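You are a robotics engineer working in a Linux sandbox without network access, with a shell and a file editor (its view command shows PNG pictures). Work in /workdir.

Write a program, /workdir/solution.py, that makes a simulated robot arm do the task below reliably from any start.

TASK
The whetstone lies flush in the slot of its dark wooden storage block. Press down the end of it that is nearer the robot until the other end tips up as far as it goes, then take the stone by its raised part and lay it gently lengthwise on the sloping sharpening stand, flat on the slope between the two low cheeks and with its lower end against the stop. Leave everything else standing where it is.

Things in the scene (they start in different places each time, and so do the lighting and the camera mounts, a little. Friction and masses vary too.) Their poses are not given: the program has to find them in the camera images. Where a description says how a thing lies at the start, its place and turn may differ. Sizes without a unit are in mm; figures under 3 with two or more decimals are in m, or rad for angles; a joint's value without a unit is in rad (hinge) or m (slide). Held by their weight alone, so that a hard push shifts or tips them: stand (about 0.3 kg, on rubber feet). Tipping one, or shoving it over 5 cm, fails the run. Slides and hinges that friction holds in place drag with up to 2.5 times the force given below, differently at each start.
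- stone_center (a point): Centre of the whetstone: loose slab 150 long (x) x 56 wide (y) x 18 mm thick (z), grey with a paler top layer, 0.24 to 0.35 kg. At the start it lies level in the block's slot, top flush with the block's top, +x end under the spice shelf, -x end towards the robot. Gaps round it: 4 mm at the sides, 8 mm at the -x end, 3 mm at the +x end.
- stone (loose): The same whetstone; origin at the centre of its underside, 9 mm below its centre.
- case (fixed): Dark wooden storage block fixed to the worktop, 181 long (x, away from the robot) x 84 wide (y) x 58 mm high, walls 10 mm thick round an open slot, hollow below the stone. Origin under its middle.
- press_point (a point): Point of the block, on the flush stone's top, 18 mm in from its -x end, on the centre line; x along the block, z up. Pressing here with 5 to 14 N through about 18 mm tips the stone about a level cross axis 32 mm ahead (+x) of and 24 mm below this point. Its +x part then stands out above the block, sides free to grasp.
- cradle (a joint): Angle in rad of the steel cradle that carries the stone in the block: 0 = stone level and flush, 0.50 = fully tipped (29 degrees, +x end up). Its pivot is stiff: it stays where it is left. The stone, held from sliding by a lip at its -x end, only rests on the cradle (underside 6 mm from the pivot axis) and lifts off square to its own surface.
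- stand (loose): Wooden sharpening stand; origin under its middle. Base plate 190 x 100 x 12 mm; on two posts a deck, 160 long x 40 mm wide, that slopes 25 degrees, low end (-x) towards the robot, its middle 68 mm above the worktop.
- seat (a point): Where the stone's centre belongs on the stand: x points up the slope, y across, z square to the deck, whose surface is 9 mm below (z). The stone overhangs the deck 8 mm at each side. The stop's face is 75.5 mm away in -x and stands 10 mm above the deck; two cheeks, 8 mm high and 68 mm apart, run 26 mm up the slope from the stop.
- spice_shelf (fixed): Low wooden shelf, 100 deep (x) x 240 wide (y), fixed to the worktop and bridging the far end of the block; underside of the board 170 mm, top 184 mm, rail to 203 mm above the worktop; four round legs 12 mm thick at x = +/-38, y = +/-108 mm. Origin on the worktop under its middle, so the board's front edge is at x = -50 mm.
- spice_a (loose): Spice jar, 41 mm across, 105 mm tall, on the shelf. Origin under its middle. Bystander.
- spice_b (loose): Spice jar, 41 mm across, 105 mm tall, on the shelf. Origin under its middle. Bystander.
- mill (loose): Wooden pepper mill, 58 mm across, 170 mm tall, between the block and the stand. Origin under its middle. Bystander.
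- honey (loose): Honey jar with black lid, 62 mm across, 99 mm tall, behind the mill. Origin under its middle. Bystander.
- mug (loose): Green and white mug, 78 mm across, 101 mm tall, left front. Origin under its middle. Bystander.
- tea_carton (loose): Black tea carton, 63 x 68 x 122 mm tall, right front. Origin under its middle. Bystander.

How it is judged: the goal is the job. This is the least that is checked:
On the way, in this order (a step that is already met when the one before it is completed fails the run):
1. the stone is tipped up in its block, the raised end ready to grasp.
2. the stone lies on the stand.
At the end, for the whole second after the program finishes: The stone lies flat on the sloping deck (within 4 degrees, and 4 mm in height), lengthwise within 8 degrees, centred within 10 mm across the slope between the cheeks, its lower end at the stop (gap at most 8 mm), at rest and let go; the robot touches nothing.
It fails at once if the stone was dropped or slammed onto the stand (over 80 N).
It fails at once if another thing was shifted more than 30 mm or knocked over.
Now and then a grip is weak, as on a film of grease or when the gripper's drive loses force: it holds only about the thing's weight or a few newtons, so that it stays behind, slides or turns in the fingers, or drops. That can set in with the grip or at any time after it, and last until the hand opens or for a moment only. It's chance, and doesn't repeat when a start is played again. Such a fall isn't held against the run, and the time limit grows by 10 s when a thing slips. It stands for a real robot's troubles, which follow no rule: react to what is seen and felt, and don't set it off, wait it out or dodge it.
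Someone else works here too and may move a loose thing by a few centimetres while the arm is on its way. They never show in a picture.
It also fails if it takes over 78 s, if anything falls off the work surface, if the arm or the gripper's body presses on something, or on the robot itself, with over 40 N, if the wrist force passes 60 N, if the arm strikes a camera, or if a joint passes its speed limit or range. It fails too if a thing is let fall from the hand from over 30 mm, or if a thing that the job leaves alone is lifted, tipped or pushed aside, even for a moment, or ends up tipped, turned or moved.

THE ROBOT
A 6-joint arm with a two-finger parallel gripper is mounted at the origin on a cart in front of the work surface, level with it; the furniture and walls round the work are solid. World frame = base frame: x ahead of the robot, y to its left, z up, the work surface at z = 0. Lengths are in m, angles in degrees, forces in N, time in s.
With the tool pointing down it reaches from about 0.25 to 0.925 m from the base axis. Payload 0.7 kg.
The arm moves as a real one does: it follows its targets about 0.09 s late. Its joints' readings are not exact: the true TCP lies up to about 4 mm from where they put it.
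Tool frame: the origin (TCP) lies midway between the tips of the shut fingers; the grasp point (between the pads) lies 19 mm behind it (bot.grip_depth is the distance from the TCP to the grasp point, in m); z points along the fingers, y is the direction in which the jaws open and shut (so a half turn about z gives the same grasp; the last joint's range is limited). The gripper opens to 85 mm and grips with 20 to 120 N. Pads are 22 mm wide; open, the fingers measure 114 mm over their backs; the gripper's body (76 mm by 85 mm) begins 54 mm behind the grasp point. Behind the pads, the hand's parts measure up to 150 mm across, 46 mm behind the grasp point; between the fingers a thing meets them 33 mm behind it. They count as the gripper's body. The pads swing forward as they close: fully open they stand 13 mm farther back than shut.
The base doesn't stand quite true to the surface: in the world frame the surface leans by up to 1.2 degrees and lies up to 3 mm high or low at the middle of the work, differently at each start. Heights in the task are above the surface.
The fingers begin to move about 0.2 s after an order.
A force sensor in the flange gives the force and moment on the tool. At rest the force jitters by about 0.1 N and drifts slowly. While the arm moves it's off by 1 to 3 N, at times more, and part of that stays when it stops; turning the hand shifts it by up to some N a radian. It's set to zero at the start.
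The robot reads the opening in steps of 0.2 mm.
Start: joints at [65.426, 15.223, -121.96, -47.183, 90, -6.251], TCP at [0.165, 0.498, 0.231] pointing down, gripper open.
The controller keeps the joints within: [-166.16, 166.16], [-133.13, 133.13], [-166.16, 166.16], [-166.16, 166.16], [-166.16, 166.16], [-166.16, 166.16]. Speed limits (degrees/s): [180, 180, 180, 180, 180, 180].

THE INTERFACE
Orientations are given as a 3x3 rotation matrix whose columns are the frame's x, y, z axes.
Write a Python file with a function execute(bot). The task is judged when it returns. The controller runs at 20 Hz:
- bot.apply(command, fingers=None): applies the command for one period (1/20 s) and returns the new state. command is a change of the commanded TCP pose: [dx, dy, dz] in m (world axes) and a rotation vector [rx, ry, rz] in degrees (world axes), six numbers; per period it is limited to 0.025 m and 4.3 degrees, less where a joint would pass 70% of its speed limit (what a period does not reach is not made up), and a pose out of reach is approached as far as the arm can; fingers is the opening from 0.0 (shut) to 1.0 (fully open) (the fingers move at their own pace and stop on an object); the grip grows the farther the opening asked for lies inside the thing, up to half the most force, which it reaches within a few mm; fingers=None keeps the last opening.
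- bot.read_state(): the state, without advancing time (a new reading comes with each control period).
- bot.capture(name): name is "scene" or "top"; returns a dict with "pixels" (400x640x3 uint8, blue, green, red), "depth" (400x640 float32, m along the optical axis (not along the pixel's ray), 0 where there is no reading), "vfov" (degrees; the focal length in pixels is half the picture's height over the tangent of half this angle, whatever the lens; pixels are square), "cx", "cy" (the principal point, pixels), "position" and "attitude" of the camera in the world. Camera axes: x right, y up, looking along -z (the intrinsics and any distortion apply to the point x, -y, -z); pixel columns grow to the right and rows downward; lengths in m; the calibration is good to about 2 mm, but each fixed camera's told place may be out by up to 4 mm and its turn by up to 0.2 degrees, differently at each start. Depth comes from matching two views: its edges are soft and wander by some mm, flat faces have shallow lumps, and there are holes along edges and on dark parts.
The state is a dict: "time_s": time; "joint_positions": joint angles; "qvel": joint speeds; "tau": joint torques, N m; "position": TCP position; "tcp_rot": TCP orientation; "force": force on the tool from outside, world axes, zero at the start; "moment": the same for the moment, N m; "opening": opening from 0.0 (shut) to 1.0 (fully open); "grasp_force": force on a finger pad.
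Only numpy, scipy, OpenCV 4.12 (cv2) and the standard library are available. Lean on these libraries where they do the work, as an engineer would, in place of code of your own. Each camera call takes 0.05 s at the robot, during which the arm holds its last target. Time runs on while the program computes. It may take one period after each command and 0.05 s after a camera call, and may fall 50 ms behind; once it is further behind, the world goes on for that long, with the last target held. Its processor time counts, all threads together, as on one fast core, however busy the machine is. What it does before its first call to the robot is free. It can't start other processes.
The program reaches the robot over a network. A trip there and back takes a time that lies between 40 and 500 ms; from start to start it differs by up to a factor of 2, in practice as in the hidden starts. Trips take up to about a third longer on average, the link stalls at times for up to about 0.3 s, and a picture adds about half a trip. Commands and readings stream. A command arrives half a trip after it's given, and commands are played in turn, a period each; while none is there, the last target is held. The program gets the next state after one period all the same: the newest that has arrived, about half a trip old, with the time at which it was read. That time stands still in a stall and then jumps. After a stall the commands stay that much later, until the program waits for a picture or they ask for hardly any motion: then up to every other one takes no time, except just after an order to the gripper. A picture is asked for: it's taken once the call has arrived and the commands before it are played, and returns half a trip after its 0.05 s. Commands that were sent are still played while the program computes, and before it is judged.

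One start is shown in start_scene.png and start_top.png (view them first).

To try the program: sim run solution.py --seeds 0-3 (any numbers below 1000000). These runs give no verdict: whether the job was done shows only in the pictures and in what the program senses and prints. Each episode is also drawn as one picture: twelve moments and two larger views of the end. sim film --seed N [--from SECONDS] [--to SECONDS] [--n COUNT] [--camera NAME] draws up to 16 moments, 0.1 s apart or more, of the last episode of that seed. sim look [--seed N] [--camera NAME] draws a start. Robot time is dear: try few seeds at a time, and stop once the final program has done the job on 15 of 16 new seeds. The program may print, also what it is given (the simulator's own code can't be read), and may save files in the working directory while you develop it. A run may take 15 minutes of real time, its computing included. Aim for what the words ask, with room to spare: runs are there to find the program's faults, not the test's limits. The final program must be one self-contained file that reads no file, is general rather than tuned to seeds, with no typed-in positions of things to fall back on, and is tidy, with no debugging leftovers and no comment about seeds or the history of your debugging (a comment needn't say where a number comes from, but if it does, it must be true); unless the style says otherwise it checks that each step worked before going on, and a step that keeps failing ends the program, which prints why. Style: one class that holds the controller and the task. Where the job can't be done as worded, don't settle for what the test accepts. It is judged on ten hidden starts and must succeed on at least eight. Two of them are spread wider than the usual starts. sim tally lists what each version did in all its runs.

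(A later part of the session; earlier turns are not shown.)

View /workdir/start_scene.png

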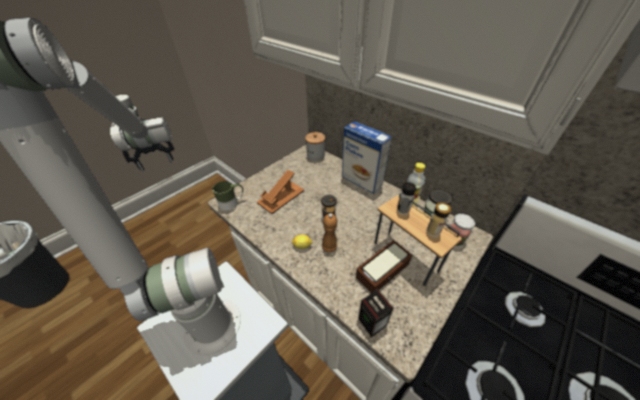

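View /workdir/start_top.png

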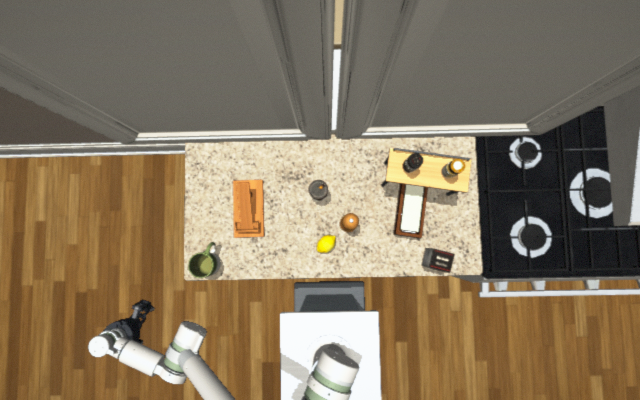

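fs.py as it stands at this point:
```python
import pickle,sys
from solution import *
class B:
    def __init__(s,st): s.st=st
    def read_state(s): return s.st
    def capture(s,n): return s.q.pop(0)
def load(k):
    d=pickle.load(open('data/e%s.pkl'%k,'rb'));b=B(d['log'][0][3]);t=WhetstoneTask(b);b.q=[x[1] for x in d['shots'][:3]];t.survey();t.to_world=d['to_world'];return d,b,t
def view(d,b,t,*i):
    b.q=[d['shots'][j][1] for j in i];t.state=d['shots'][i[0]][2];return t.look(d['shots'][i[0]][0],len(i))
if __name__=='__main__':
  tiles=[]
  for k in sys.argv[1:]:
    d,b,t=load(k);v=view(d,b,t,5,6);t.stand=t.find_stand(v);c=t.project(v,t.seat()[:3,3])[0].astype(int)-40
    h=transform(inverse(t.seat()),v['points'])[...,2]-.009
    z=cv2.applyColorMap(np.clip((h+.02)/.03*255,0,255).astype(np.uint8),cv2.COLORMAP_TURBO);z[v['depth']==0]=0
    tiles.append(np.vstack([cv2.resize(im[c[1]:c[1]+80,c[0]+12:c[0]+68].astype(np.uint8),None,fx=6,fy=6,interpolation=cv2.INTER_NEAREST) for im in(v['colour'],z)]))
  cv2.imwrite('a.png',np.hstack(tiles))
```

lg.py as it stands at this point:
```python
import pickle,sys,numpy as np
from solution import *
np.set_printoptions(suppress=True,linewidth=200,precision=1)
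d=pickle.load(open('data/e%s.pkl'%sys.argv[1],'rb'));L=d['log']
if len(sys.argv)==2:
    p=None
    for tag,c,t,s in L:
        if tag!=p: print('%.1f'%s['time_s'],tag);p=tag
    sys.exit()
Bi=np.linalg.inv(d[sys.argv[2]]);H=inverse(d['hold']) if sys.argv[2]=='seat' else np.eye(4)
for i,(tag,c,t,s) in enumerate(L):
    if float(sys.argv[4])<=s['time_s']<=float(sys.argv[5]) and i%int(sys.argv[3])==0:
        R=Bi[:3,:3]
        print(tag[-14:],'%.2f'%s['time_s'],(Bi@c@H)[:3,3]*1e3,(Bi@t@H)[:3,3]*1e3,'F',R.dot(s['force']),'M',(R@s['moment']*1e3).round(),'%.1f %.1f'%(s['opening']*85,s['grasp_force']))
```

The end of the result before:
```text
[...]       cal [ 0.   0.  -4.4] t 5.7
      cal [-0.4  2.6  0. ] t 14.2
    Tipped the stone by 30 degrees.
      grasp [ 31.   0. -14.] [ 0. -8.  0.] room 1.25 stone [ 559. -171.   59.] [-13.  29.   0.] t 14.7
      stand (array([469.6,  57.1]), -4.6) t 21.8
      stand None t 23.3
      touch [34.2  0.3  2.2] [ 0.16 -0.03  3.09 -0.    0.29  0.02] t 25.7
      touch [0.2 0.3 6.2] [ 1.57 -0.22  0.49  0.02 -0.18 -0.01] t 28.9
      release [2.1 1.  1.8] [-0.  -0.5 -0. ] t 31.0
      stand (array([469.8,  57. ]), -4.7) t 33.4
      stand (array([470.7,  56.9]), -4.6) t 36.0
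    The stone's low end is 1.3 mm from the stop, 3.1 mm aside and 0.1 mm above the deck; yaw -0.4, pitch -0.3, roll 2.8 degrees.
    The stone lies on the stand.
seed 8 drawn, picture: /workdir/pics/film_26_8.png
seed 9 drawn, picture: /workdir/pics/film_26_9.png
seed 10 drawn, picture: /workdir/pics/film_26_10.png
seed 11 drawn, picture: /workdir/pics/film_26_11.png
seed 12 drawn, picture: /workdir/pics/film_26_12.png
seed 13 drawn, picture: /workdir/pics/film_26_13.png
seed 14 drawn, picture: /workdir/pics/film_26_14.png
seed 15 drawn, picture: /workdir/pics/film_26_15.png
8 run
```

```bash
cd /workdir; cat > t3.py <<'E'
from fs import *
np.set_printoptions(suppress=True,precision=1,linewidth=180)
for k,tm in((46437,22.1),(54989,21.4),(61372,28.9),(116,18.9)):
    d,b,t=load(k);l=min(d['log'],key=lambda l:abs(l[3]['time_s']-tm));p=l[2][:3,3]
    print(k,l[0],'to stand',1e3*transform(inverse(t.stand),p),1e3*np.linalg.norm(p-t.stand[:3,3]),'seat',1e3*np.linalg.norm(p-t.seat()[:3,3]))
for k in(61372,38238,43422,46437):
    d,b,t=load(k);L=d['log'];v=np.array([abs(l[3]['qvel']) for l in L]);i=v.max(1).argmax();print(k,L[i][0],L[i][3]['time_s'],L[i][3]['qvel'],L[i][3]['joint_positions'],L[i][2][:3,3]*1e3,'minq3',min(l[3]['joint_positions'][2] for l in L))
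tiles=[]
for k in(46437,54989,58990,44747,43422,61372):
    d,b,t=load(k);S=d['shots'];row=[]
    for i in(4,5,3):
        v=view(d,b,t,i);c=t.project(v,t.seat()[:3,3])[0].astype(int)-50
        row.append(cv2.resize(v['colour'][c[1]:c[1]+100,c[0]:c[0]+100].astype(np.uint8),None,fx=3,fy=3,interpolation=cv2.INTER_CUBIC))
    tiles.append(np.vstack(row))
cv2.imwrite('a.png',np.hstack(tiles))
E
python3 t3.py
```

View /workdir/a.png

```bash
cd /workdir; python3 lg.py 61372 B 1 14.4 17;python3 lg.py 61372 B 3 21.5 27; python3 lg.py 38238 B 2 14.4 17.5; sim film --seed 13 --from 22 --to 46 --n 16
```

```text
46437 carry_to_stand/move to stand [-13.8   1.9 185.6] 186.12082365848966 seat 109.91449113720186
54989 carry_to_stand/move to stand [-23.5   0.  191.6] 193.01514402801536 seat 117.08891418366085
61372 carry_to_stand/move to stand [-30.2  -0.6 254.9] 256.63943270625265 seat 180.6376815325651
116 carry_to_stand/move to stand [-60.9  56.8 281.2] 293.29982724090195 seat 220.31753982382654
61372 pick_up/travel/move 20.1 [   6.9   80.5  -18.1 -126.    -7.9    6.2] [  13.5   10.3 -144.   -74.    88.3   13.3] [410.9 151.5 211.8] minq3 -157.41533787290984
38238 look_for_stone/travel/move 18.9833 [  0.1 -70.2  28.1 126.1  -7.2   0.1] [  10.8    3.8 -144.3  -65.    91.4  -14.2] [384.7 136.3 230.5] minq3 -150.45474538304074
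43422 look_for_stone/travel/move 32.9667 [ -5.4 -69.7  22.5 116.    1.6  -5.7] [  -1.8    3.  -142.3  -60.7   90.7    2.5] [407.6  51.3 235.1] minq3 -149.49379819650272
46437 pick_up/travel/move 36.5417 [  11.7   67.9  -16.  -103.1  -11.    10.1] [  20.1    3.  -138.2  -56.3   87.9   24.3] [378.  189.6 246.4] minq3 -151.16055109162977
```

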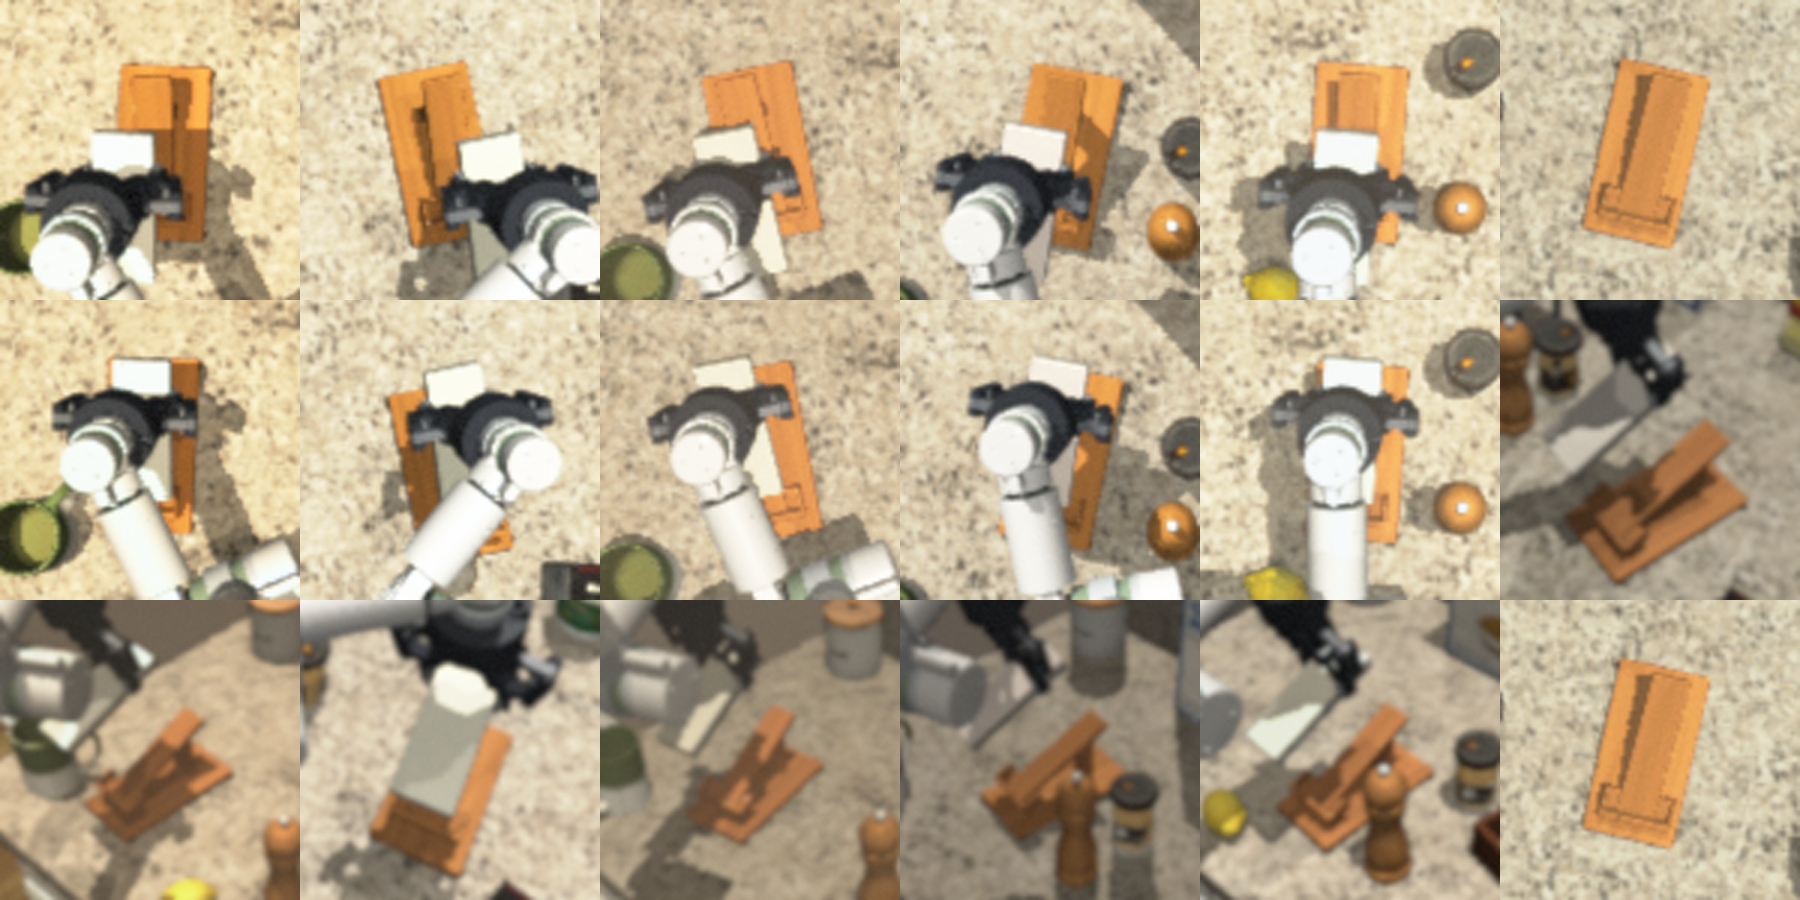

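```text
pick_up/move 14.42 [26.3  0.  62.2] [21.1  2.  74.8] F [ 1.9  2.6 -0.6] M [ 21. 194. -63.] 76.1 0.0
pick_up/settle 14.47 [26.3  0.  62.2] [22.2  1.8 72.2] F [ 1.7  2.2 -0.5] M [ 30. 194. -70.] 76.1 0.0
pick_up/settle 14.51 [26.3  0.  62.2] [23.1  1.5 70. ] F [ 1.7  2.9 -0.6] M [ 33. 179. -85.] 76.1 0.0
pick_up/settle 14.56 [26.3  0.  62.2] [24.2  1.2 67.5] F [ 2.8  3.1 -0.9] M [ 29. 185. -64.] 76.1 0.0
pick_up/settle 14.62 [26.3  0.  62.2] [25.1  0.9 65. ] F [ 2.5  2.1 -0.7] M [ 29. 198. -73.] 76.1 0.0
pick_up/settle 14.66 [26.3  0.  62.2] [25.6  0.7 63.7] F [ 1.8  2.5 -0.7] M [ 27. 197. -80.] 76.1 0.0
pick_up/settle 14.72 [26.3  0.  62.2] [26.   0.5 62.6] F [ 1.6  2.3 -0.6] M [ 20. 202. -56.] 76.1 0.0
pick_up/settle 14.77 [26.3  0.  62.2] [26.2  0.4 62.3] F [1.6 2.2 0.4] M [ 29. 216. -56.] 76.1 0.0
up/set_fingers 14.82 [26.3  0.  62.2] [26.3  0.3 62.3] F [1.4 2.  0.3] M [ 22. 220. -58.] 76.1 0.0
up/set_fingers 14.87 [26.3  0.  62.2] [26.3  0.3 62.4] F [1.3 1.9 0.5] M [ 15. 231. -61.] 76.1 0.0
up/set_fingers 14.92 [26.3  0.  62.2] [26.3  0.3 62.4] F [1.3 2.3 0.5] M [ 17. 225. -60.] 76.1 0.0
up/set_fingers 14.96 [26.3  0.  62.2] [26.3  0.3 62.4] F [1.6 2.4 0.6] M [ 21. 226. -57.] 76.1 0.0
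up/set_fingers 15.01 [26.3  0.  62.2] [26.3  0.3 62.4] F [1.3 2.1 0.3] M [ 28. 228. -58.] 76.1 0.0
up/set_fingers 15.07 [26.3  0.  62.2] [26.3  0.3 62.4] F [1.2 2.3 0.3] M [ 30. 238. -66.] 76.1 0.0
up/set_fingers 15.11 [26.3  0.  62.2] [26.3  0.3 62.4] F [1.2 2.3 0.3] M [ 25. 218. -60.] 71.4 0.0
up/set_fingers 15.17 [26.3  0.  62.2] [26.3  0.3 62.4] F [1.2 2.1 0.7] M [ 27. 223. -61.] 63.2 0.0
up/set_fingers 15.21 [26.3  0.  62.2] [26.3  0.2 62.4] F [1.2 2.3 0.5] M [ 19. 223. -60.] 57.3 0.0
up/set_fingers 15.26 [26.3  0.  62.2] [26.5  0.2 62.6] F [-1.3  2.2  3.9] M [-202.  776. -159.] 54.5 66.7
up/set_fingers 15.32 [26.3  0.  62.2] [26.5  0.2 62.6] F [-1.5  1.9  4.1] M [-248.  783. -151.] 54.5 66.6
up/set_fingers 15.36 [26.3  0.  62.2] [26.5  0.2 62.6] F [-1.6  2.   3.8] M [-273.  779. -147.] 54.5 66.6
up/set_fingers 15.41 [26.3  0.  62.2] [26.5  0.2 62.6] F [-1.7  1.8  4.1] M [-252.  785. -153.] 54.5 66.6
up/set_fingers 15.47 [26.3  0.  62.2] [26.5  0.2 62.6] F [-1.3  1.7  4.1] M [-264.  774. -155.] 54.5 66.6
up/set_fingers 15.51 [26.3  0.  62.2] [26.5  0.2 62.6] F [-1.6  2.   3.8] M [-251.  777. -142.] 54.5 66.6
up/set_fingers 15.57 [26.3  0.  62.2] [26.5  0.2 62.6] F [-1.1  1.7  3.8] M [-278.  772. -150.] 54.5 66.6
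up/set_fingers 15.61 [26.3  0.  62.2] [26.5  0.2 62.6] F [-1.4  2.   3.7] M [-271.  764. -146.] 54.5 66.6
up/set_fingers 15.67 [26.3  0.  62.2] [26.5  0.2 62.6] F [2.  2.6 1. ] M [ 33. 200. -18.] 54.5 66.1
pick_up/move 15.72 [26.3  0.  62.9] [26.5  0.3 62.6] F [2.  2.3 0.3] M [-125.  125.  -32.] 54.5 66.1
pick_up/move 15.77 [26.4  0.  64.2] [26.5  0.2 62.6] F [ 2.5  2.3 -1.5] M [-115.  188.  -28.] 55.2 23.3
pick_up/move 15.82 [26.5  0.2 62.6] [26.5  0.3 62.6] F [ 2.5  2.3 -1.4] M [-89. 195. -30.] 55.4 20.3
pick_up/settle 15.87 [26.5  0.2 62.6] [26.4  0.2 62.5] F [ 2.7  2.4 -0.9] M [-74.  34. -28.] 55.4 19.5
pick_up/settle 15.92 [26.5  0.2 62.6] [26.3  0.2 62.5] F [ 2.3  3.  -1.2] M [-27. 118. -20.] 55.4 18.7
pick_up/settle 15.97 [26.5  0.2 62.6] [26.3  0.2 62.5] F [ 2.5  3.2 -1. ] M [  5.  73. -20.] 55.4 18.7
pick_up/settle 16.02 [26.5  0.2 62.6] [26.3  0.2 62.5] F [ 1.3  2.7 -1. ] M [-73. 314. -23.] 55.4 18.8
e/probe/settle 16.07 [26.5  0.2 62.6] [26.3  0.2 62.5] F [ 1.2  2.5 -1.2] M [-61. 308. -28.] 55.4 18.8
e/probe/settle 16.12 [26.5  0.2 62.6] [26.3  0.2 62.5] F [ 0.8  2.4 -0.9] M [-66. 311. -24.] 55.4 18.8
e/probe/settle 16.17 [26.5  0.2 62.6] [26.3  0.2 62.5] F [ 1.1  2.3 -1.3] M [-71. 315. -27.] 55.4 18.8
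e/probe/settle 16.22 [26.5  0.2 62.6] [26.3  0.2 62.5] F [ 1.   2.6 -1.3] M [-70. 315. -25.] 55.4 18.8
up/probe/probe 16.27 [26.5  0.2 62.2] [26.3  0.2 62.6] F [-0.9  2.2  6.8] M [  4. 227.  46.] 54.5 65.2
up/probe/probe 16.31 [26.5  0.2 64.6] [26.3  0.2 62.6] F [-1.1  2.   4.1] M [-70. 436.  14.] 54.5 67.0
aw/set_fingers 16.37 [26.5  0.2 64.6] [26.3  0.2 62.6] F [-0.9  1.5  5.2] M [-49. 419.  21.] 54.5 66.9
aw/set_fingers 16.42 [26.5  0.2 64.6] [26.3  0.2 62.6] F [-1.   1.7  4.4] M [-46. 425.  22.] 54.5 66.9
aw/set_fingers 16.45 [26.5  0.2 64.6] [26.3  0.2 62.8] F [ 0.4  3.5 -2.4] M [ 62. 592. -56.] 54.5 66.1
aw/set_fingers 16.52 [26.5  0.2 64.6] [26.5  0.3 63.9] F [ 1.5  3.4 -3.9] M [ 39. 297. -74.] 54.5 66.0
aw/set_fingers 16.57 [26.5  0.2 64.6] [26.7  0.3 64.6] F [ 1.8  2.5 -3. ] M [ 20. 283. -65.] 54.5 66.0
aw/set_fingers 16.61 [26.5  0.2 64.6] [26.7  0.4 64.8] F [ 1.9  2.6 -3.5] M [ 35. 294. -81.] 54.5 66.0
aw/set_fingers 16.67 [26.5  0.2 64.6] [26.8  0.4 64.9] F [2.1 2.8 0.1] M [ 21. 223. -67.] 60.4 0.0
aw/set_fingers 16.72 [26.5  0.2 64.6] [26.9  0.4 65.1] F [ 2.3  2.8 -0. ] M [ 24. 187. -82.] 67.4 0.0
aw/set_fingers 16.75 [26.5  0.2 64.6] [26.9  0.4 65.1] F [ 2.5  2.4 -0.3] M [ 23. 198. -57.] 71.9 0.0
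aw/set_fingers 16.82 [26.5  0.2 64.6] [26.9  0.4 65.2] F [ 2.3  2.8 -0.2] M [ 20. 203. -87.] 75.9 0.0
aw/set_fingers 16.86 [26.5  0.2 64.6] [26.9  0.4 65.3] F [ 2.1  3.1 -0.6] M [ 31. 196. -85.] 76.1 0.0
aw/set_fingers 16.91 [26.5  0.2 64.6] [26.9  0.4 65.3] F [ 2.4  2.8 -0.1] M [ 35. 195. -76.] 76.1 0.0
aw/set_fingers 16.97 [26.5  0.2 64.6] [26.9  0.4 65.3] F [ 2.   2.7 -0.2] M [ 37. 192. -68.] 76.1 0.0
pick_up/move 21.50 [20.4 -1.2 79.7] [15.2 -0.3 93.9] F [ 1.5  1.4 -0.2] M [ 19. 225. -64.] 76.1 0.0
pick_up/move 21.51 [23.5 -1.2 71.7] [15.3 -0.2 93.4] F [ 1.5  2.1 -0.7] M [ 26. 225. -74.] 76.1 0.0
pick_up/move 21.79 [25.9 -1.2 65.3] [17.9 -0.2 82.8] F [1.7 2.6 0.3] M [ 21. 206. -74.] 76.1 0.0
pick_up/settle 21.95 [26.5 -1.2 63.7] [19.8 -0.8 81.8] F [0.9 3.2 1.1] M [ 33. 197. -79.] 76.1 0.0
pick_up/settle 22.10 [26.5 -1.2 63.7] [22.8 -1.4 73.2] F [2.8 2.2 0.5] M [ 32. 212. -66.] 76.1 0.0
pick_up/settle 22.25 [26.5 -1.2 63.7] [24.4 -1.7 67.5] F [1.9 3.1 0.4] M [ 17. 231. -66.] 76.1 0.0
up/set_fingers 22.40 [26.5 -1.2 63.7] [24.7 -1.7 67.1] F [1.7 2.8 0.7] M [ 32. 230. -78.] 76.1 0.0
up/set_fingers 22.54 [26.5 -1.2 63.7] [24.7 -1.7 67.1] F [1.7 2.7 0.6] M [ 41. 229. -86.] 76.1 0.0
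up/set_fingers 22.68 [26.5 -1.2 63.7] [24.7 -1.7 67.1] F [1.8 2.7 0.5] M [ 43. 217. -81.] 74.7 0.0
up/set_fingers 22.85 [26.5 -1.2 63.7] [24.9 -1.5 67.5] F [-0.3  3.   6.1] M [-95. 381. -79.] 54.3 66.3
up/set_fingers 23.00 [26.5 -1.2 63.7] [24.9 -1.5 67.5] F [0.2 2.9 4.2] M [-96. 431. -72.] 54.3 66.1
up/set_fingers 23.07 [26.5 -1.2 63.7] [24.9 -1.4 67.5] F [2.1 4.  1.1] M [240. 200. -46.] 54.3 65.9
up/set_fingers 23.29 [26.5 -1.2 63.7] [24.9 -1.5 67.4] F [ 3.3  3.3 -1.1] M [146.  93. -68.] 55.2 21.6
up/set_fingers 23.44 [26.5 -1.2 63.7] [24.8 -1.5 67.3] F [ 3.5  3.3 -0.6] M [198.  25. -56.] 55.2 21.5
up/set_fingers 23.59 [26.5 -1.2 63.7] [24.8 -1.5 67.3] F [ 2.2  3.5 -0.2] M [155. 197. -60.] 55.7 5.1
up/set_fingers 23.71 [26.5 -1.2 63.7] [24.7 -1.5 67.1] F [1.9 2.3 0.1] M [ 24. 202. -73.] 71.4 0.0
up/set_fingers 23.71 [26.5 -1.2 63.7] [24.7 -1.5 67.1] F [1.9 2.3 0.1] M [ 24. 202. -73.] 71.4 0.0
up/set_fingers 24.04 [26.5 -1.2 63.7] [24.7 -1.5 67.1] F [1.5 2.6 0.3] M [ 20. 211. -64.] 76.1 0.0
up/set_fingers 24.20 [26.5 -1.2 63.7] [24.7 -1.5 67.1] F [1.5 2.2 0. ] M [ 21. 198. -66.] 76.1 0.0
up/set_fingers 24.35 [26.5 -1.2 63.7] [24.7 -1.5 67.1] F [ 1.7  2.8 -0.1] M [ 20. 209. -67.] 69.1 0.0
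up/set_fingers 24.50 [26.5 -1.2 63.7] [24.8 -1.5 67.2] F [1.4 2.7 5.1] M [219.  86.  -5.] 54.0 65.9
up/set_fingers 24.64 [26.5 -1.2 63.7] [24.8 -1.5 67.2] F [1.6 2.9 4.8] M [224.  57. -19.] 54.0 65.9
up/set_fingers 24.79 [26.5 -1.2 63.7] [24.8 -1.5 67.2] F [1.7 3.1 4.8] M [211.  49.   0.] 54.0 65.9
pick_up/move 24.94 [26.6 -1.2 65.7] [24.8 -1.5 67.2] F [1.6 3.2 4.8] M [211.  54. -14.] 54.0 65.9
pick_up/move 25.10 [26.8 -1.2 73.8] [24.6 -1.5 67.7] F [ 1.7  2.9 -2.9] M [ 95. 366. -68.] 54.0 65.2
pick_up/move 25.25 [27.2 -1.2 83.8] [25.4 -1.3 74.7] F [ 2.2  2.7 -4.3] M [ 16. 305. -75.] 54.0 65.1
pick_up/move 25.40 [27.5 -1.2 93.9] [26.8 -0.8 86.5] F [ 1.   2.4 -3.3] M [ 40. 272. -50.] 54.0 65.1
pick_up/move 25.55 [ 27.8  -1.2 103.9] [26.3 -1.1 96.6] F [ 2.1  2.2 -4.1] M [ 19. 338. -73.] 54.0 64.7
pick_up/move 25.70 [ 28.1  -1.2 114. ] [ 26.3  -1.5 106.4] F [ 2.   2.8 -4.3] M [ 31. 305. -67.] 54.0 64.4
pick_up/move 25.85 [ 28.3  -1.2 120. ] [ 25.9  -1.7 116.1] F [ 2.2  3.2 -3.6] M [ 35. 313. -84.] 54.0 64.4
_to_stand/move 26.22 [ 22.7  -1.2 122.9] [ 25.3  -1.9 124.3] F [ 1.9  2.7 -4.1] M [ 35. 295. -74.] 54.0 64.4
_to_stand/move 26.37 [  5.9  -1.  137. ] [ 23.1  -2.8 125.6] F [ 3.1  3.3 -4.3] M [ 64. 194. -67.] 54.0 64.4
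_to_stand/move 26.52 [  0.3  -1.  168.9] [  7.8  -4.3 137.3] F [ 1.8  3.  -4.4] M [ 36. 377. -74.] 54.0 64.4
_to_stand/move 26.66 [  0.3  -1.  205.9] [ -1.8  -4.5 163.6] F [ 1.5  3.1 -5.1] M [ 24. 401. -67.] 54.0 64.4
_to_stand/move 26.82 [  0.3  -1.  243. ] [ -3.1  -4.5 203. ] F [ 3.   3.9 -4.2] M [ 41. 294. -85.] 54.0 64.4
_to_stand/move 26.89 [ -3.3  -7.3 272.6] [ -3.1  -4.4 221.7] F [ 2.3  3.2 -3.5] M [ 38. 291. -75.] 54.0 64.4
pick_up/settle 14.42 [26.3  0.  62.2] [24.9  0.4 66.7] F [ 1.2  0.4 -0.5] M [  2. 217. -20.] 76.1 0.0
pick_up/settle 14.53 [26.3  0.  62.2] [26.1  0.3 63. ] F [-0.7  0.8 -1. ] M [ -2. 230.  -1.] 76.1 0.0
pick_up/settle 14.63 [26.3  0.  62.2] [26.4  0.3 62.3] F [-0.2  0.2 -0.7] M [ -4. 233.  -3.] 76.1 0.0
up/set_fingers 14.72 [26.3  0.  62.2] [26.5  0.3 62.4] F [-0.   0.2 -0.2] M [  4. 230.  -9.] 76.1 0.0
up/set_fingers 14.83 [26.3  0.  62.2] [26.5  0.3 62.4] F [ 0.   0.6 -0.2] M [  6. 224.  -9.] 76.1 0.0
up/set_fingers 14.93 [26.3  0.  62.2] [26.4  0.3 62.4] F [-0.1  0.4  0.1] M [  1. 223.   1.] 76.1 0.0
up/set_fingers 15.03 [26.3  0.  62.2] [26.4  0.3 62.4] F [-0.   0.5 -0.3] M [  1. 234.  -9.] 66.9 0.0
up/set_fingers 15.13 [26.3  0.  62.2] [26.6  0.  62.7] F [-3.3  0.9  3.4] M [-34. 806. -30.] 54.5 66.1
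up/set_fingers 15.22 [26.3  0.  62.2] [26.6  0.  62.7] F [-3.6  1.1  3.6] M [ 47. 850. -30.] 54.5 66.4
up/set_fingers 15.33 [26.3  0.  62.2] [26.6  0.  62.7] F [-3.3  0.4  3.7] M [ 71. 851. -32.] 54.5 66.4
up/set_fingers 15.43 [26.3  0.  62.2] [26.6  0.  62.7] F [-3.7  0.7  3.6] M [ 63. 855. -36.] 54.5 66.4
pick_up/move 15.53 [26.3  0.  62.9] [26.6  0.  62.7] F [-3.4  0.8  3.8] M [ 61. 852. -32.] 54.5 66.4
pick_up/move 15.63 [26.4  0.  66.2] [26.6  0.  62.7] F [-3.5  0.7  3.7] M [ 69. 842. -44.] 54.5 66.4
pick_up/move 15.73 [26.6  0.  72.2] [26.6  0.  62.7] F [ 2.  -0.7 -0.2] M [-207. -141.   59.] 54.5 65.9
pick_up/move 15.83 [26.8  0.  78.9] [26.4  0.1 64.2] F [-0.3  1.8 -2.5] M [ 19. 368.  -6.] 55.2 22.5
pick_up/settle 15.93 [26.4  0.1 68.9] [27.8 -0.3 70.7] F [-0.8  0.4 -3.4] M [ 10. 353. -10.] 54.3 69.0
pick_up/settle 16.03 [26.4  0.1 68.9] [29.2 -0.6 77.8] F [-0.1  1.4 -0.3] M [ -4. 245. -14.] 54.3 69.1
pick_up/settle 16.07 [26.4  0.1 68.9] [29.4 -0.5 77.1] F [ 0.2  1.1 -1.2] M [-23. 216.  -7.] 54.3 69.2
pick_up/settle 16.07 [26.4  0.1 68.9] [29.4 -0.5 77.1] F [ 0.2  1.1 -1.2] M [-23. 216.  -7.] 54.3 69.2
pick_up/settle 16.32 [26.4  0.1 68.9] [27.3  0.1 70.4] F [ 0.4  0.2 -3.1] M [  3. 333.  -1.] 54.3 69.2
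e/probe/settle 16.43 [26.4  0.1 68.9] [27.   0.2 70.2] F [ 0.6 -0.  -3.2] M [ 13. 327. -18.] 54.3 69.2
e/probe/settle 16.53 [26.4  0.1 68.9] [26.9  0.2 69.9] F [ 0.2  0.1 -2.9] M [  1. 321. -11.] 54.3 69.2
up/probe/probe 16.63 [26.4  0.1 66.4] [26.7  0.3 69.6] F [ 0.9  0.6 -3. ] M [ 14. 315. -22.] 54.3 69.2
up/probe/probe 16.73 [26.4  0.1 63.9] [26.7  0.3 69.3] F [ 0.7  0.3 -2.1] M [  2. 316. -25.] 54.3 69.2
up/probe/probe 16.82 [26.4  0.1 62.2] [26.3  0.5 67.4] F [-0.2  0.4 -2. ] M [ 14. 307. -10.] 54.3 69.2
up/probe/probe 16.93 [26.4  0.1 68.1] [26.5  0.6 65.8] F [ 8.2 -0.2  6.1] M [  -36. -1074.   113.] 54.3 69.6
aw/set_fingers 17.03 [26.4  0.1 68.1] [26.9  0.7 65. ] F [ 6.5  1.8 12.5] M [ 133. -943.  152.] 54.3 70.4
aw/set_fingers 17.12 [26.4  0.1 68.1] [26.6  0.7 65.6] F [1.9 0.  1.8] M [-241.   -2.   65.] 54.3 69.7
aw/set_fingers 17.23 [26.4  0.1 68.1] [26.2  0.8 66.4] F [ 0.6  0.8 -2.9] M [  2. 308. -21.] 54.3 69.2
aw/set_fingers 17.32 [26.4  0.1 68.1] [26.4  0.7 66.8] F [ 0.   0.8 -0.7] M [-11. 238. -19.] 63.7 0.0
aw/set_fingers 17.43 [26.4  0.1 68.1] [26.7  0.6 67.7] F [0.4 1.  0.4] M [  3. 240. -13.] 75.9 0.0
picture: /workdir/pics/part_0_13.png
```

View /workdir/pics/part_0_13.png

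```bash
cd /workdir; python3 lg.py 61372 B 2 26.9 29.5 | cut -c1-150; python3 lg.py 61372 seat 4 31 42.5; cat > t4.py <<'E'
from fs import *
tiles=[]
for k,i,w in((38238,3,'B'),(61372,3,'B'),(61372,5,'S'),(61372,6,'S'),(61372,8,'S'),(61372,10,'S')):
    d,b,t=load(k);v=view(d,b,t,i);c=np.maximum(t.project(v,d[w][:3,3]+[-.02,0,.08])[0].astype(int)-55,0)
    z=cv2.applyColorMap(np.clip(v['points'][...,2]/.2*255,0,255).astype(np.uint8),cv2.COLORMAP_TURBO);z[v['depth']==0]=0
    tiles.append(np.vstack([cv2.resize(im[c[1]:c[1]+110,c[0]:c[0]+110].astype(np.uint8),None,fx=3,fy=3,interpolation=cv2.INTER_CUBIC) for im in(v['colour'],z)]))
cv2.imwrite('a.png',np.hstack(tiles))
E
python3 t4.py
```

View /workdir/a.png

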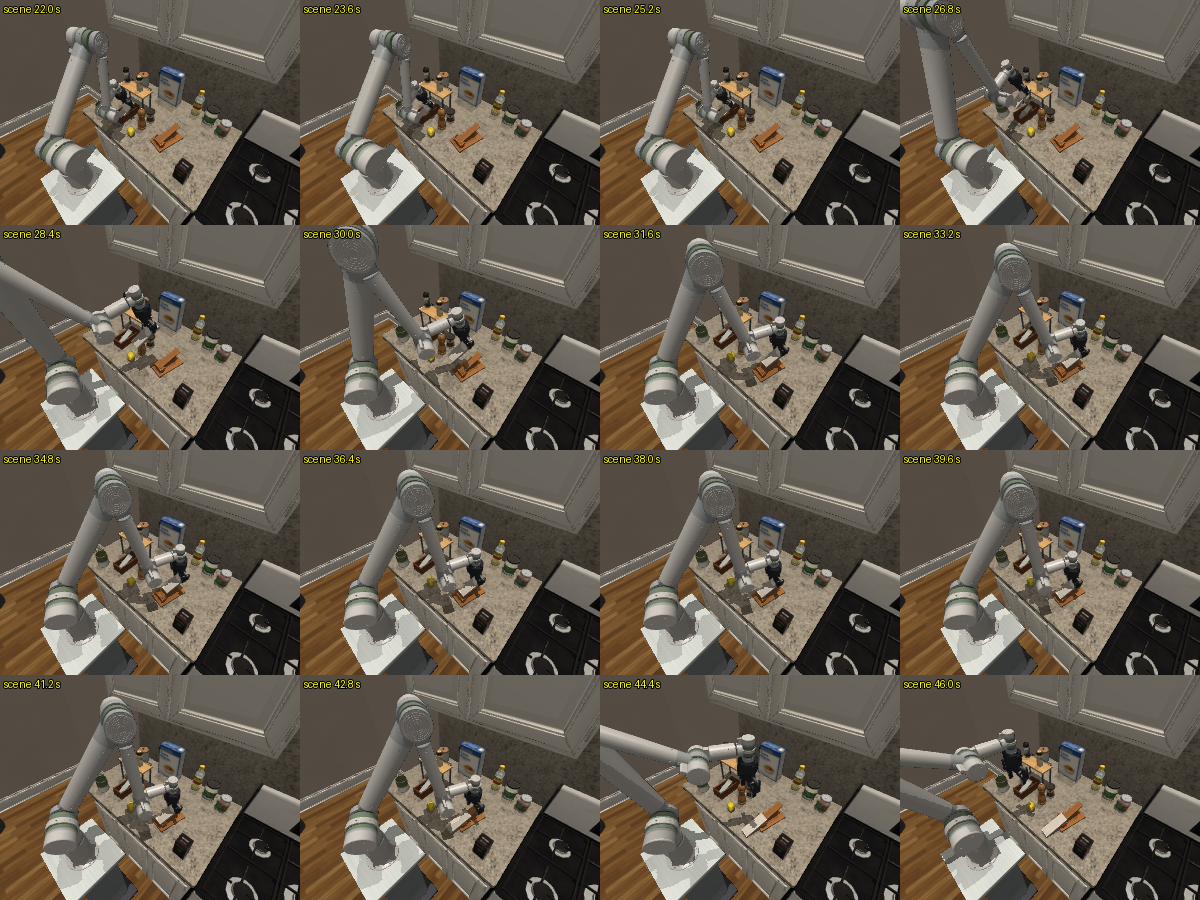

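```text
_to_stand/move 27.07 [-11.7 -22.1 280. ] [ -2.   -3.7 260.2] F [1.5 2.7 0.5] M [ 34. 183. -73.] 54.0 64.5
_to_stand/move 27.17 [-23.6 -43.2 280. ] [ -3.5  -4.2 260.2] F [ 2.1  2.7 -4.8] M [ 33. 350. -56.] 54.0 64.4
_to_stand/move 27.27 [-35.6 -64.3 280. ] [ -7.8  -8.3 270.8] F [ 3.3  3.9 -3.7] M [159. 207. -50.] 54.0 64.4
_to_stand/move 27.37 [-44.  -86.3 280. ] [-12.5 -21.1 284. ] F [ 2.2  4.6 -1.1] M [154. 113. -69.] 54.0 64.4
_to_stand/move 27.46 [ -47.6 -109.6  280. ] [-23.1 -39.8 285. ] F [ 2.2  3.7 -1.2] M [  54.  304. -106.] 54.0 64.4
_to_stand/move 27.57 [ -47.7 -133.9  280. ] [-36.1 -63.1 284.2] F [ 0.7  1.7 -2.7] M [ 55. 340. -85.] 54.0 64.4
_to_stand/move 27.66 [ -47.8 -158.2  280. ] [-44.  -83.3 284.3] F [ 1.4  2.  -4.2] M [ 69. 365. -81.] 54.0 64.4
_to_stand/move 27.77 [ -47.9 -182.4  280. ] [ -48.2 -108.5  284.6] F [ 0.9  4.9 -4.6] M [  72.  347. -123.] 54.0 64.4
_to_stand/move 27.87 [ -48.  -206.7  280. ] [ -48.5 -132.8  284.6] F [ 0.9  2.9 -1.6] M [ 65. 298. -92.] 54.0 64.4
_to_stand/move 27.97 [ -48.  -230.9  280. ] [ -48.5 -157.3  284.5] F [ 3.   4.1 -3.1] M [ 69. 259. -84.] 54.0 64.4
_to_stand/move 28.05 [ -45.1 -254.3  280. ] [ -49.4 -177.5  283.6] F [ 3.1  5.1 -4. ] M [  69.  244. -110.] 54.0 64.4
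_to_stand/move 28.17 [ -38.1 -276.6  280. ] [ -51.7 -205.3  281.5] F [ 0.9  2.3 -4.9] M [  82.  297. -111.] 54.0 64.4
_to_stand/move 28.26 [ -28.1 -297.9  280. ] [ -51.8 -227.3  282.8] F [ 0.5  3.4 -3.2] M [  76.  289. -111.] 54.0 64.4
_to_stand/move 28.37 [ -18.  -319.2  280. ] [ -48.7 -252.6  284.4] F [ 1.6  3.4 -3.6] M [  77.  306. -104.] 54.0 64.4
_to_stand/move 28.46 [ -11.  -334.2  273.1] [ -42.5 -273.   284.7] F [ 1.7  3.8 -2.9] M [  80.  303. -116.] 54.0 64.4
_to_stand/move 28.57 [  -8.  -340.6  257.1] [ -32.  -296.1  284.7] F [ 2.4  5.2 -1.1] M [ 100.  251. -120.] 54.0 64.4
_to_stand/move 28.67 [  -8.  -340.6  234.3] [ -21.9 -316.9  284.4] F [ 3.7  3.3 -1.9] M [  31.  177. -130.] 54.0 64.4
_to_stand/move 28.77 [  -8.  -340.6  213.7] [ -15.  -332.   277.6] F [ 3.3  1.7 -3.6] M [  -9.  166. -122.] 54.0 64.4
_to_stand/move 28.86 [  -8.  -340.6  202.3] [  -9.5 -339.8  266.5] F [ 2.9  1.6 -0.2] M [ -34.  113. -103.] 54.0 64.4
o_stand/settle 28.96 [  -8.  -340.6  200. ] [  -8.4 -341.   244.9] F [ 2.1  4.2 -2.3] M [ 109.  223. -114.] 54.0 64.4
o_stand/settle 29.07 [  -8.  -340.6  200. ] [  -9.2 -340.6  221. ] F [ 2.1  3.  -2.7] M [ 104.  270. -103.] 54.0 64.4
o_stand/settle 29.16 [  -8.  -340.6  200. ] [  -9.5 -340.4  208.6] F [ 2.5  3.5 -4.4] M [ 110.  256. -100.] 54.0 64.4
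o_stand/settle 29.27 [  -8.  -340.6  200. ] [  -9.3 -340.3  204.7] F [ 2.8  3.  -4. ] M [ 98. 225. -97.] 54.0 64.4
o_stand/settle 29.36 [  -8.  -340.6  200. ] [  -8.9 -340.4  205.3] F [ 2.8  3.  -3.8] M [ 117.  189. -103.] 54.0 64.4
o_stand/settle 29.46 [  -8.  -340.6  200. ] [  -9.2 -340.7  205.3] F [ 2.9  3.6 -3.7] M [  96.  201. -116.] 54.0 64.4
_to_stand/move 31.03 [76.1  1.4 43.3] [74.9  4.3 66.6] F [ 1.3  3.1 -2.7] M [-38.  39. -92.] 54.0 64.4
_to_stand/move 31.23 [70.8  1.4 32. ] [73.8  0.8 43.8] F [ 0.9  3.1 -4.2] M [-36.  61. -91.] 54.0 64.4
e/probe/settle 31.61 [70.8  1.4 32. ] [71.4  0.3 35.5] F [ 1.   3.2 -3.5] M [-24.  79. -91.] 54.0 64.4
wn/probe/probe 31.80 [70.8  1.4 28. ] [71.2  0.3 35.5] F [ 1.7  4.2 -4.3] M [ -34.   75. -113.] 54.0 64.4
wn/probe/probe 32.00 [70.8  1.4 24. ] [70.1  0.2 32.3] F [ 1.1  3.9 -3.3] M [ -25.   86. -105.] 54.0 64.4
wn/probe/probe 32.20 [70.8  1.5 20. ] [68.8 -0.  27.5] F [ 1.5  3.6 -3.5] M [-19.  76. -99.] 54.0 64.4
wn/probe/probe 32.41 [70.8  1.5 17. ] [70.2 -0.8 23.4] F [ 1.3  3.9 -3.2] M [ -27.   81. -109.] 54.0 64.4
wn/probe/probe 32.61 [70.8  1.5 15.8] [70.4 -0.6 20.8] F [ 1.5  3.7 -3.7] M [ -27.   76. -103.] 54.0 64.4
wn/probe/probe 32.81 [70.8  1.5 14.2] [71.   0.3 19.7] F [ 1.2  3.5 -4. ] M [-18.  63. -92.] 54.0 64.4
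wn/probe/probe 33.00 [70.8  1.5 12.6] [71.   0.6 18.1] F [ 1.3  3.3 -3.5] M [ -29.   88. -101.] 54.0 64.4
wn/probe/probe 33.20 [70.8  1.5 11. ] [71.   0.7 16.5] F [ 1.5  4.6 -3.4] M [ -44.   82. -106.] 54.0 64.4
wn/probe/probe 33.40 [70.8  1.5  9.4] [71.   0.7 14.9] F [ 0.7  3.1 -3.7] M [-22.  80. -96.] 54.0 64.4
wn/probe/probe 33.61 [70.8  1.5  7.8] [71.   0.6 13.2] F [ 0.8  3.3 -3.6] M [-24.  65. -95.] 54.0 64.4
wn/probe/probe 33.81 [70.8  1.5  6.2] [71.   0.6 11.6] F [ 1.3  3.9 -2.4] M [ -26.  122. -101.] 54.0 64.4
wn/probe/probe 34.00 [70.8  1.5  4.6] [71.   0.7 10.1] F [ 0.9  4.  -3.5] M [ -38.   79. -114.] 54.0 64.4
wn/probe/probe 34.21 [70.8  1.5  3. ] [71.   0.7  8.4] F [-0.6  4.4  1.2] M [  12.  520. -117.] 54.0 64.8
e/probe/settle 34.40 [70.8  1.5 11.9] [71.9  0.8  9.7] F [ 1.3  3.5 -4.2] M [  10.   74. -113.] 54.0 64.4
e/probe/settle 34.60 [70.8  1.5 11.9] [72.4  1.2 14.8] F [ 1.2  3.2 -3.7] M [-14.  78. -76.] 54.0 64.4
op/probe/probe 34.80 [69.   1.5 11.9] [71.4  1.5 15.3] F [ 0.7  3.7 -4.1] M [ -35.   61. -105.] 54.0 64.4
op/probe/probe 35.01 [65.5  1.5 11.9] [68.   2.2 15.5] F [ 1.   3.9 -4.4] M [ -28.   48. -108.] 54.0 64.4
op/probe/probe 35.20 [62.   1.4 11.9] [65.6  1.7 16.4] F [ 1.5  3.2 -4.1] M [-29.  65. -90.] 54.0 64.4
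op/probe/probe 35.41 [58.5  1.4 11.9] [62.6  0.6 17.3] F [ 1.4  3.7 -4. ] M [ -35.   74. -107.] 54.0 64.4
op/probe/probe 35.59 [55.   1.3 11.9] [59.7  0.3 17.7] F [ 1.3  4.2 -3.2] M [ -15.   68. -124.] 54.0 64.4
op/probe/probe 35.81 [51.5  1.3 11.9] [55.   0.4 16.6] F [ 1.7  3.6 -3.7] M [ -38.   67. -105.] 54.0 64.4
op/probe/probe 36.01 [48.   1.3 11.9] [51.2  0.4 16.1] F [ 1.   2.9 -4.9] M [-23.  59. -88.] 54.0 64.4
op/probe/probe 36.21 [44.5  1.2 11.9] [47.7  0.4 16.1] F [ 2.   3.5 -4. ] M [ -33.   57. -124.] 54.0 64.4
op/probe/probe 36.41 [42.6  1.2 11.9] [44.2  0.4 16. ] F [ 1.   4.5 -3.8] M [ -30.   79. -114.] 54.0 64.4
op/probe/probe 36.60 [41.2  1.2 11.9] [42.7  0.3 16. ] F [ 1.2  3.5 -4.5] M [ -21.   56. -103.] 54.0 64.4
op/probe/probe 36.80 [39.8  1.2 11.9] [41.3  0.3 16. ] F [ 1.7  4.2 -4.2] M [ -30.   72. -110.] 54.0 64.4
op/probe/probe 37.01 [38.4  1.2 11.9] [39.8  0.3 16. ] F [ 0.6  3.5 -3.9] M [-28.  74. -96.] 54.0 64.4
op/probe/probe 37.20 [37.   1.2 11.9] [38.5  0.3 16. ] F [ 0.8  3.7 -3.6] M [-28.  85. -88.] 54.0 64.4
op/probe/probe 37.41 [35.6  1.2 11.9] [37.   0.3 16. ] F [ 0.9  3.7 -3.5] M [ -31.   78. -114.] 54.0 64.4
op/probe/probe 37.61 [34.2  1.1 11.9] [35.6  0.3 16. ] F [ 1.   3.9 -3.4] M [ -35.   73. -104.] 54.0 64.4
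op/probe/probe 37.80 [32.8  1.1 11.9] [34.3  0.3 16. ] F [ 0.1  3.4 -3.7] M [-33.  60. -99.] 54.0 64.4
op/probe/probe 38.00 [31.4  1.1 11.9] [32.9  0.3 16. ] F [ 0.9  4.1 -4.2] M [ -33.   57. -115.] 54.0 64.4
op/probe/probe 38.21 [30.   1.1 11.9] [31.4  0.3 16. ] F [ 1.   3.5 -4.1] M [ -30.   62. -102.] 54.0 64.4
op/probe/probe 38.41 [28.6  1.1 11.9] [30.   0.2 16. ] F [ 1.1  3.3 -4.4] M [-22.  42. -93.] 54.0 64.4
op/probe/probe 38.61 [27.2  1.1 11.9] [28.6  0.2 16. ] F [ 1.6  4.  -3.8] M [ -31.   63. -113.] 54.0 64.4
op/probe/probe 38.80 [25.8  1.1 11.9] [27.3  0.2 16. ] F [ 2.   3.6 -4.1] M [ -31.   58. -119.] 54.0 64.4
op/probe/probe 39.01 [24.4  1.1 11.9] [25.8  0.2 16. ] F [ 2.1  3.7 -4. ] M [ -23.   67. -101.] 54.0 64.4
op/probe/probe 39.21 [23.   1.  11.9] [24.4  0.2 16. ] F [ 0.7  2.8 -3. ] M [-28.  83. -90.] 54.0 64.4
set_down/move 39.37 [23.   1.  11.4] [23.3  0.2 16. ] F [ 0.7  3.9 -3.8] M [ -37.   83. -104.] 54.0 64.4
set_down/move 39.61 [23.   1.  10.2] [23.   0.2 15.6] F [ 1.   3.6 -3.6] M [-36.  83. -91.] 54.0 64.4
set_down/move 39.80 [23.   1.1  9. ] [22.7  0.2 15. ] F [ 1.2  3.8 -3.6] M [ -25.   76. -107.] 54.0 64.4
set_down/move 40.01 [23.   1.1  7.8] [21.9  0.2 13.7] F [ 1.   4.1 -4.2] M [ -27.   69. -105.] 54.0 64.4
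set_down/move 40.21 [23.   1.1  6.6] [21.3  0.3 12.5] F [ 0.9  4.2 -3.3] M [ -28.  122. -110.] 54.0 64.4
set_down/move 40.41 [23.   1.1  5.5] [22.5 -0.2 11.5] F [ 0.3  3.6 -0.3] M [ 37. 323. -86.] 54.0 64.6
et_down/settle 40.61 [22.4 -0.2 11.5] [23.2 -0.4 10.7] F [-0.3  4.6  5.6] M [ 280.  600. -109.] 54.0 65.3
set_down/move 40.80 [22.5 -0.2 11.2] [24.5 -0.7 12.7] F [ 0.4  3.5 -3.9] M [ -27.   71. -101.] 54.0 64.4
set_down/move 41.01 [22.6 -0.2 10.2] [23.3 -0.4 13.8] F [ 1.5  3.7 -3.9] M [ -38.   51. -118.] 54.0 64.4
set_down/move 41.21 [22.7 -0.2  9.1] [20.7 -0.2 13.8] F [ 1.3  3.4 -4. ] M [ -30.   45. -109.] 54.0 64.4
set_down/move 41.41 [22.8 -0.1  8. ] [21.5 -1.1 13.2] F [ 0.8  4.  -4.3] M [ -40.   29. -108.] 54.0 64.4
set_down/move 41.61 [22.9 -0.1  7. ] [22.4 -2.1 12.2] F [ 0.6  3.8 -1.7] M [  75.  187. -113.] 54.0 64.5
set_down/move 41.80 [23.  -0.1  5.9] [23.1 -2.7 11.7] F [0.  5.1 4.7] M [ 448.  450. -136.] 54.0 65.2
aw/set_fingers 42.01 [23.7 -2.7 11.4] [24.3 -2.7 11.2] F [ 0.   6.3 11.1] M [ 456.  567. -187.] 54.0 65.9
aw/set_fingers 42.21 [23.7 -2.7 11.4] [25.1 -2.7 15.2] F [ 1.5  4.1 -3.7] M [ -15.    6. -115.] 54.0 64.4
aw/set_fingers 42.40 [23.7 -2.7 11.4] [25.4 -2.7 15.7] F [ 2.2  3.4 -1.3] M [-32.  24. -94.] 69.3 0.0
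```

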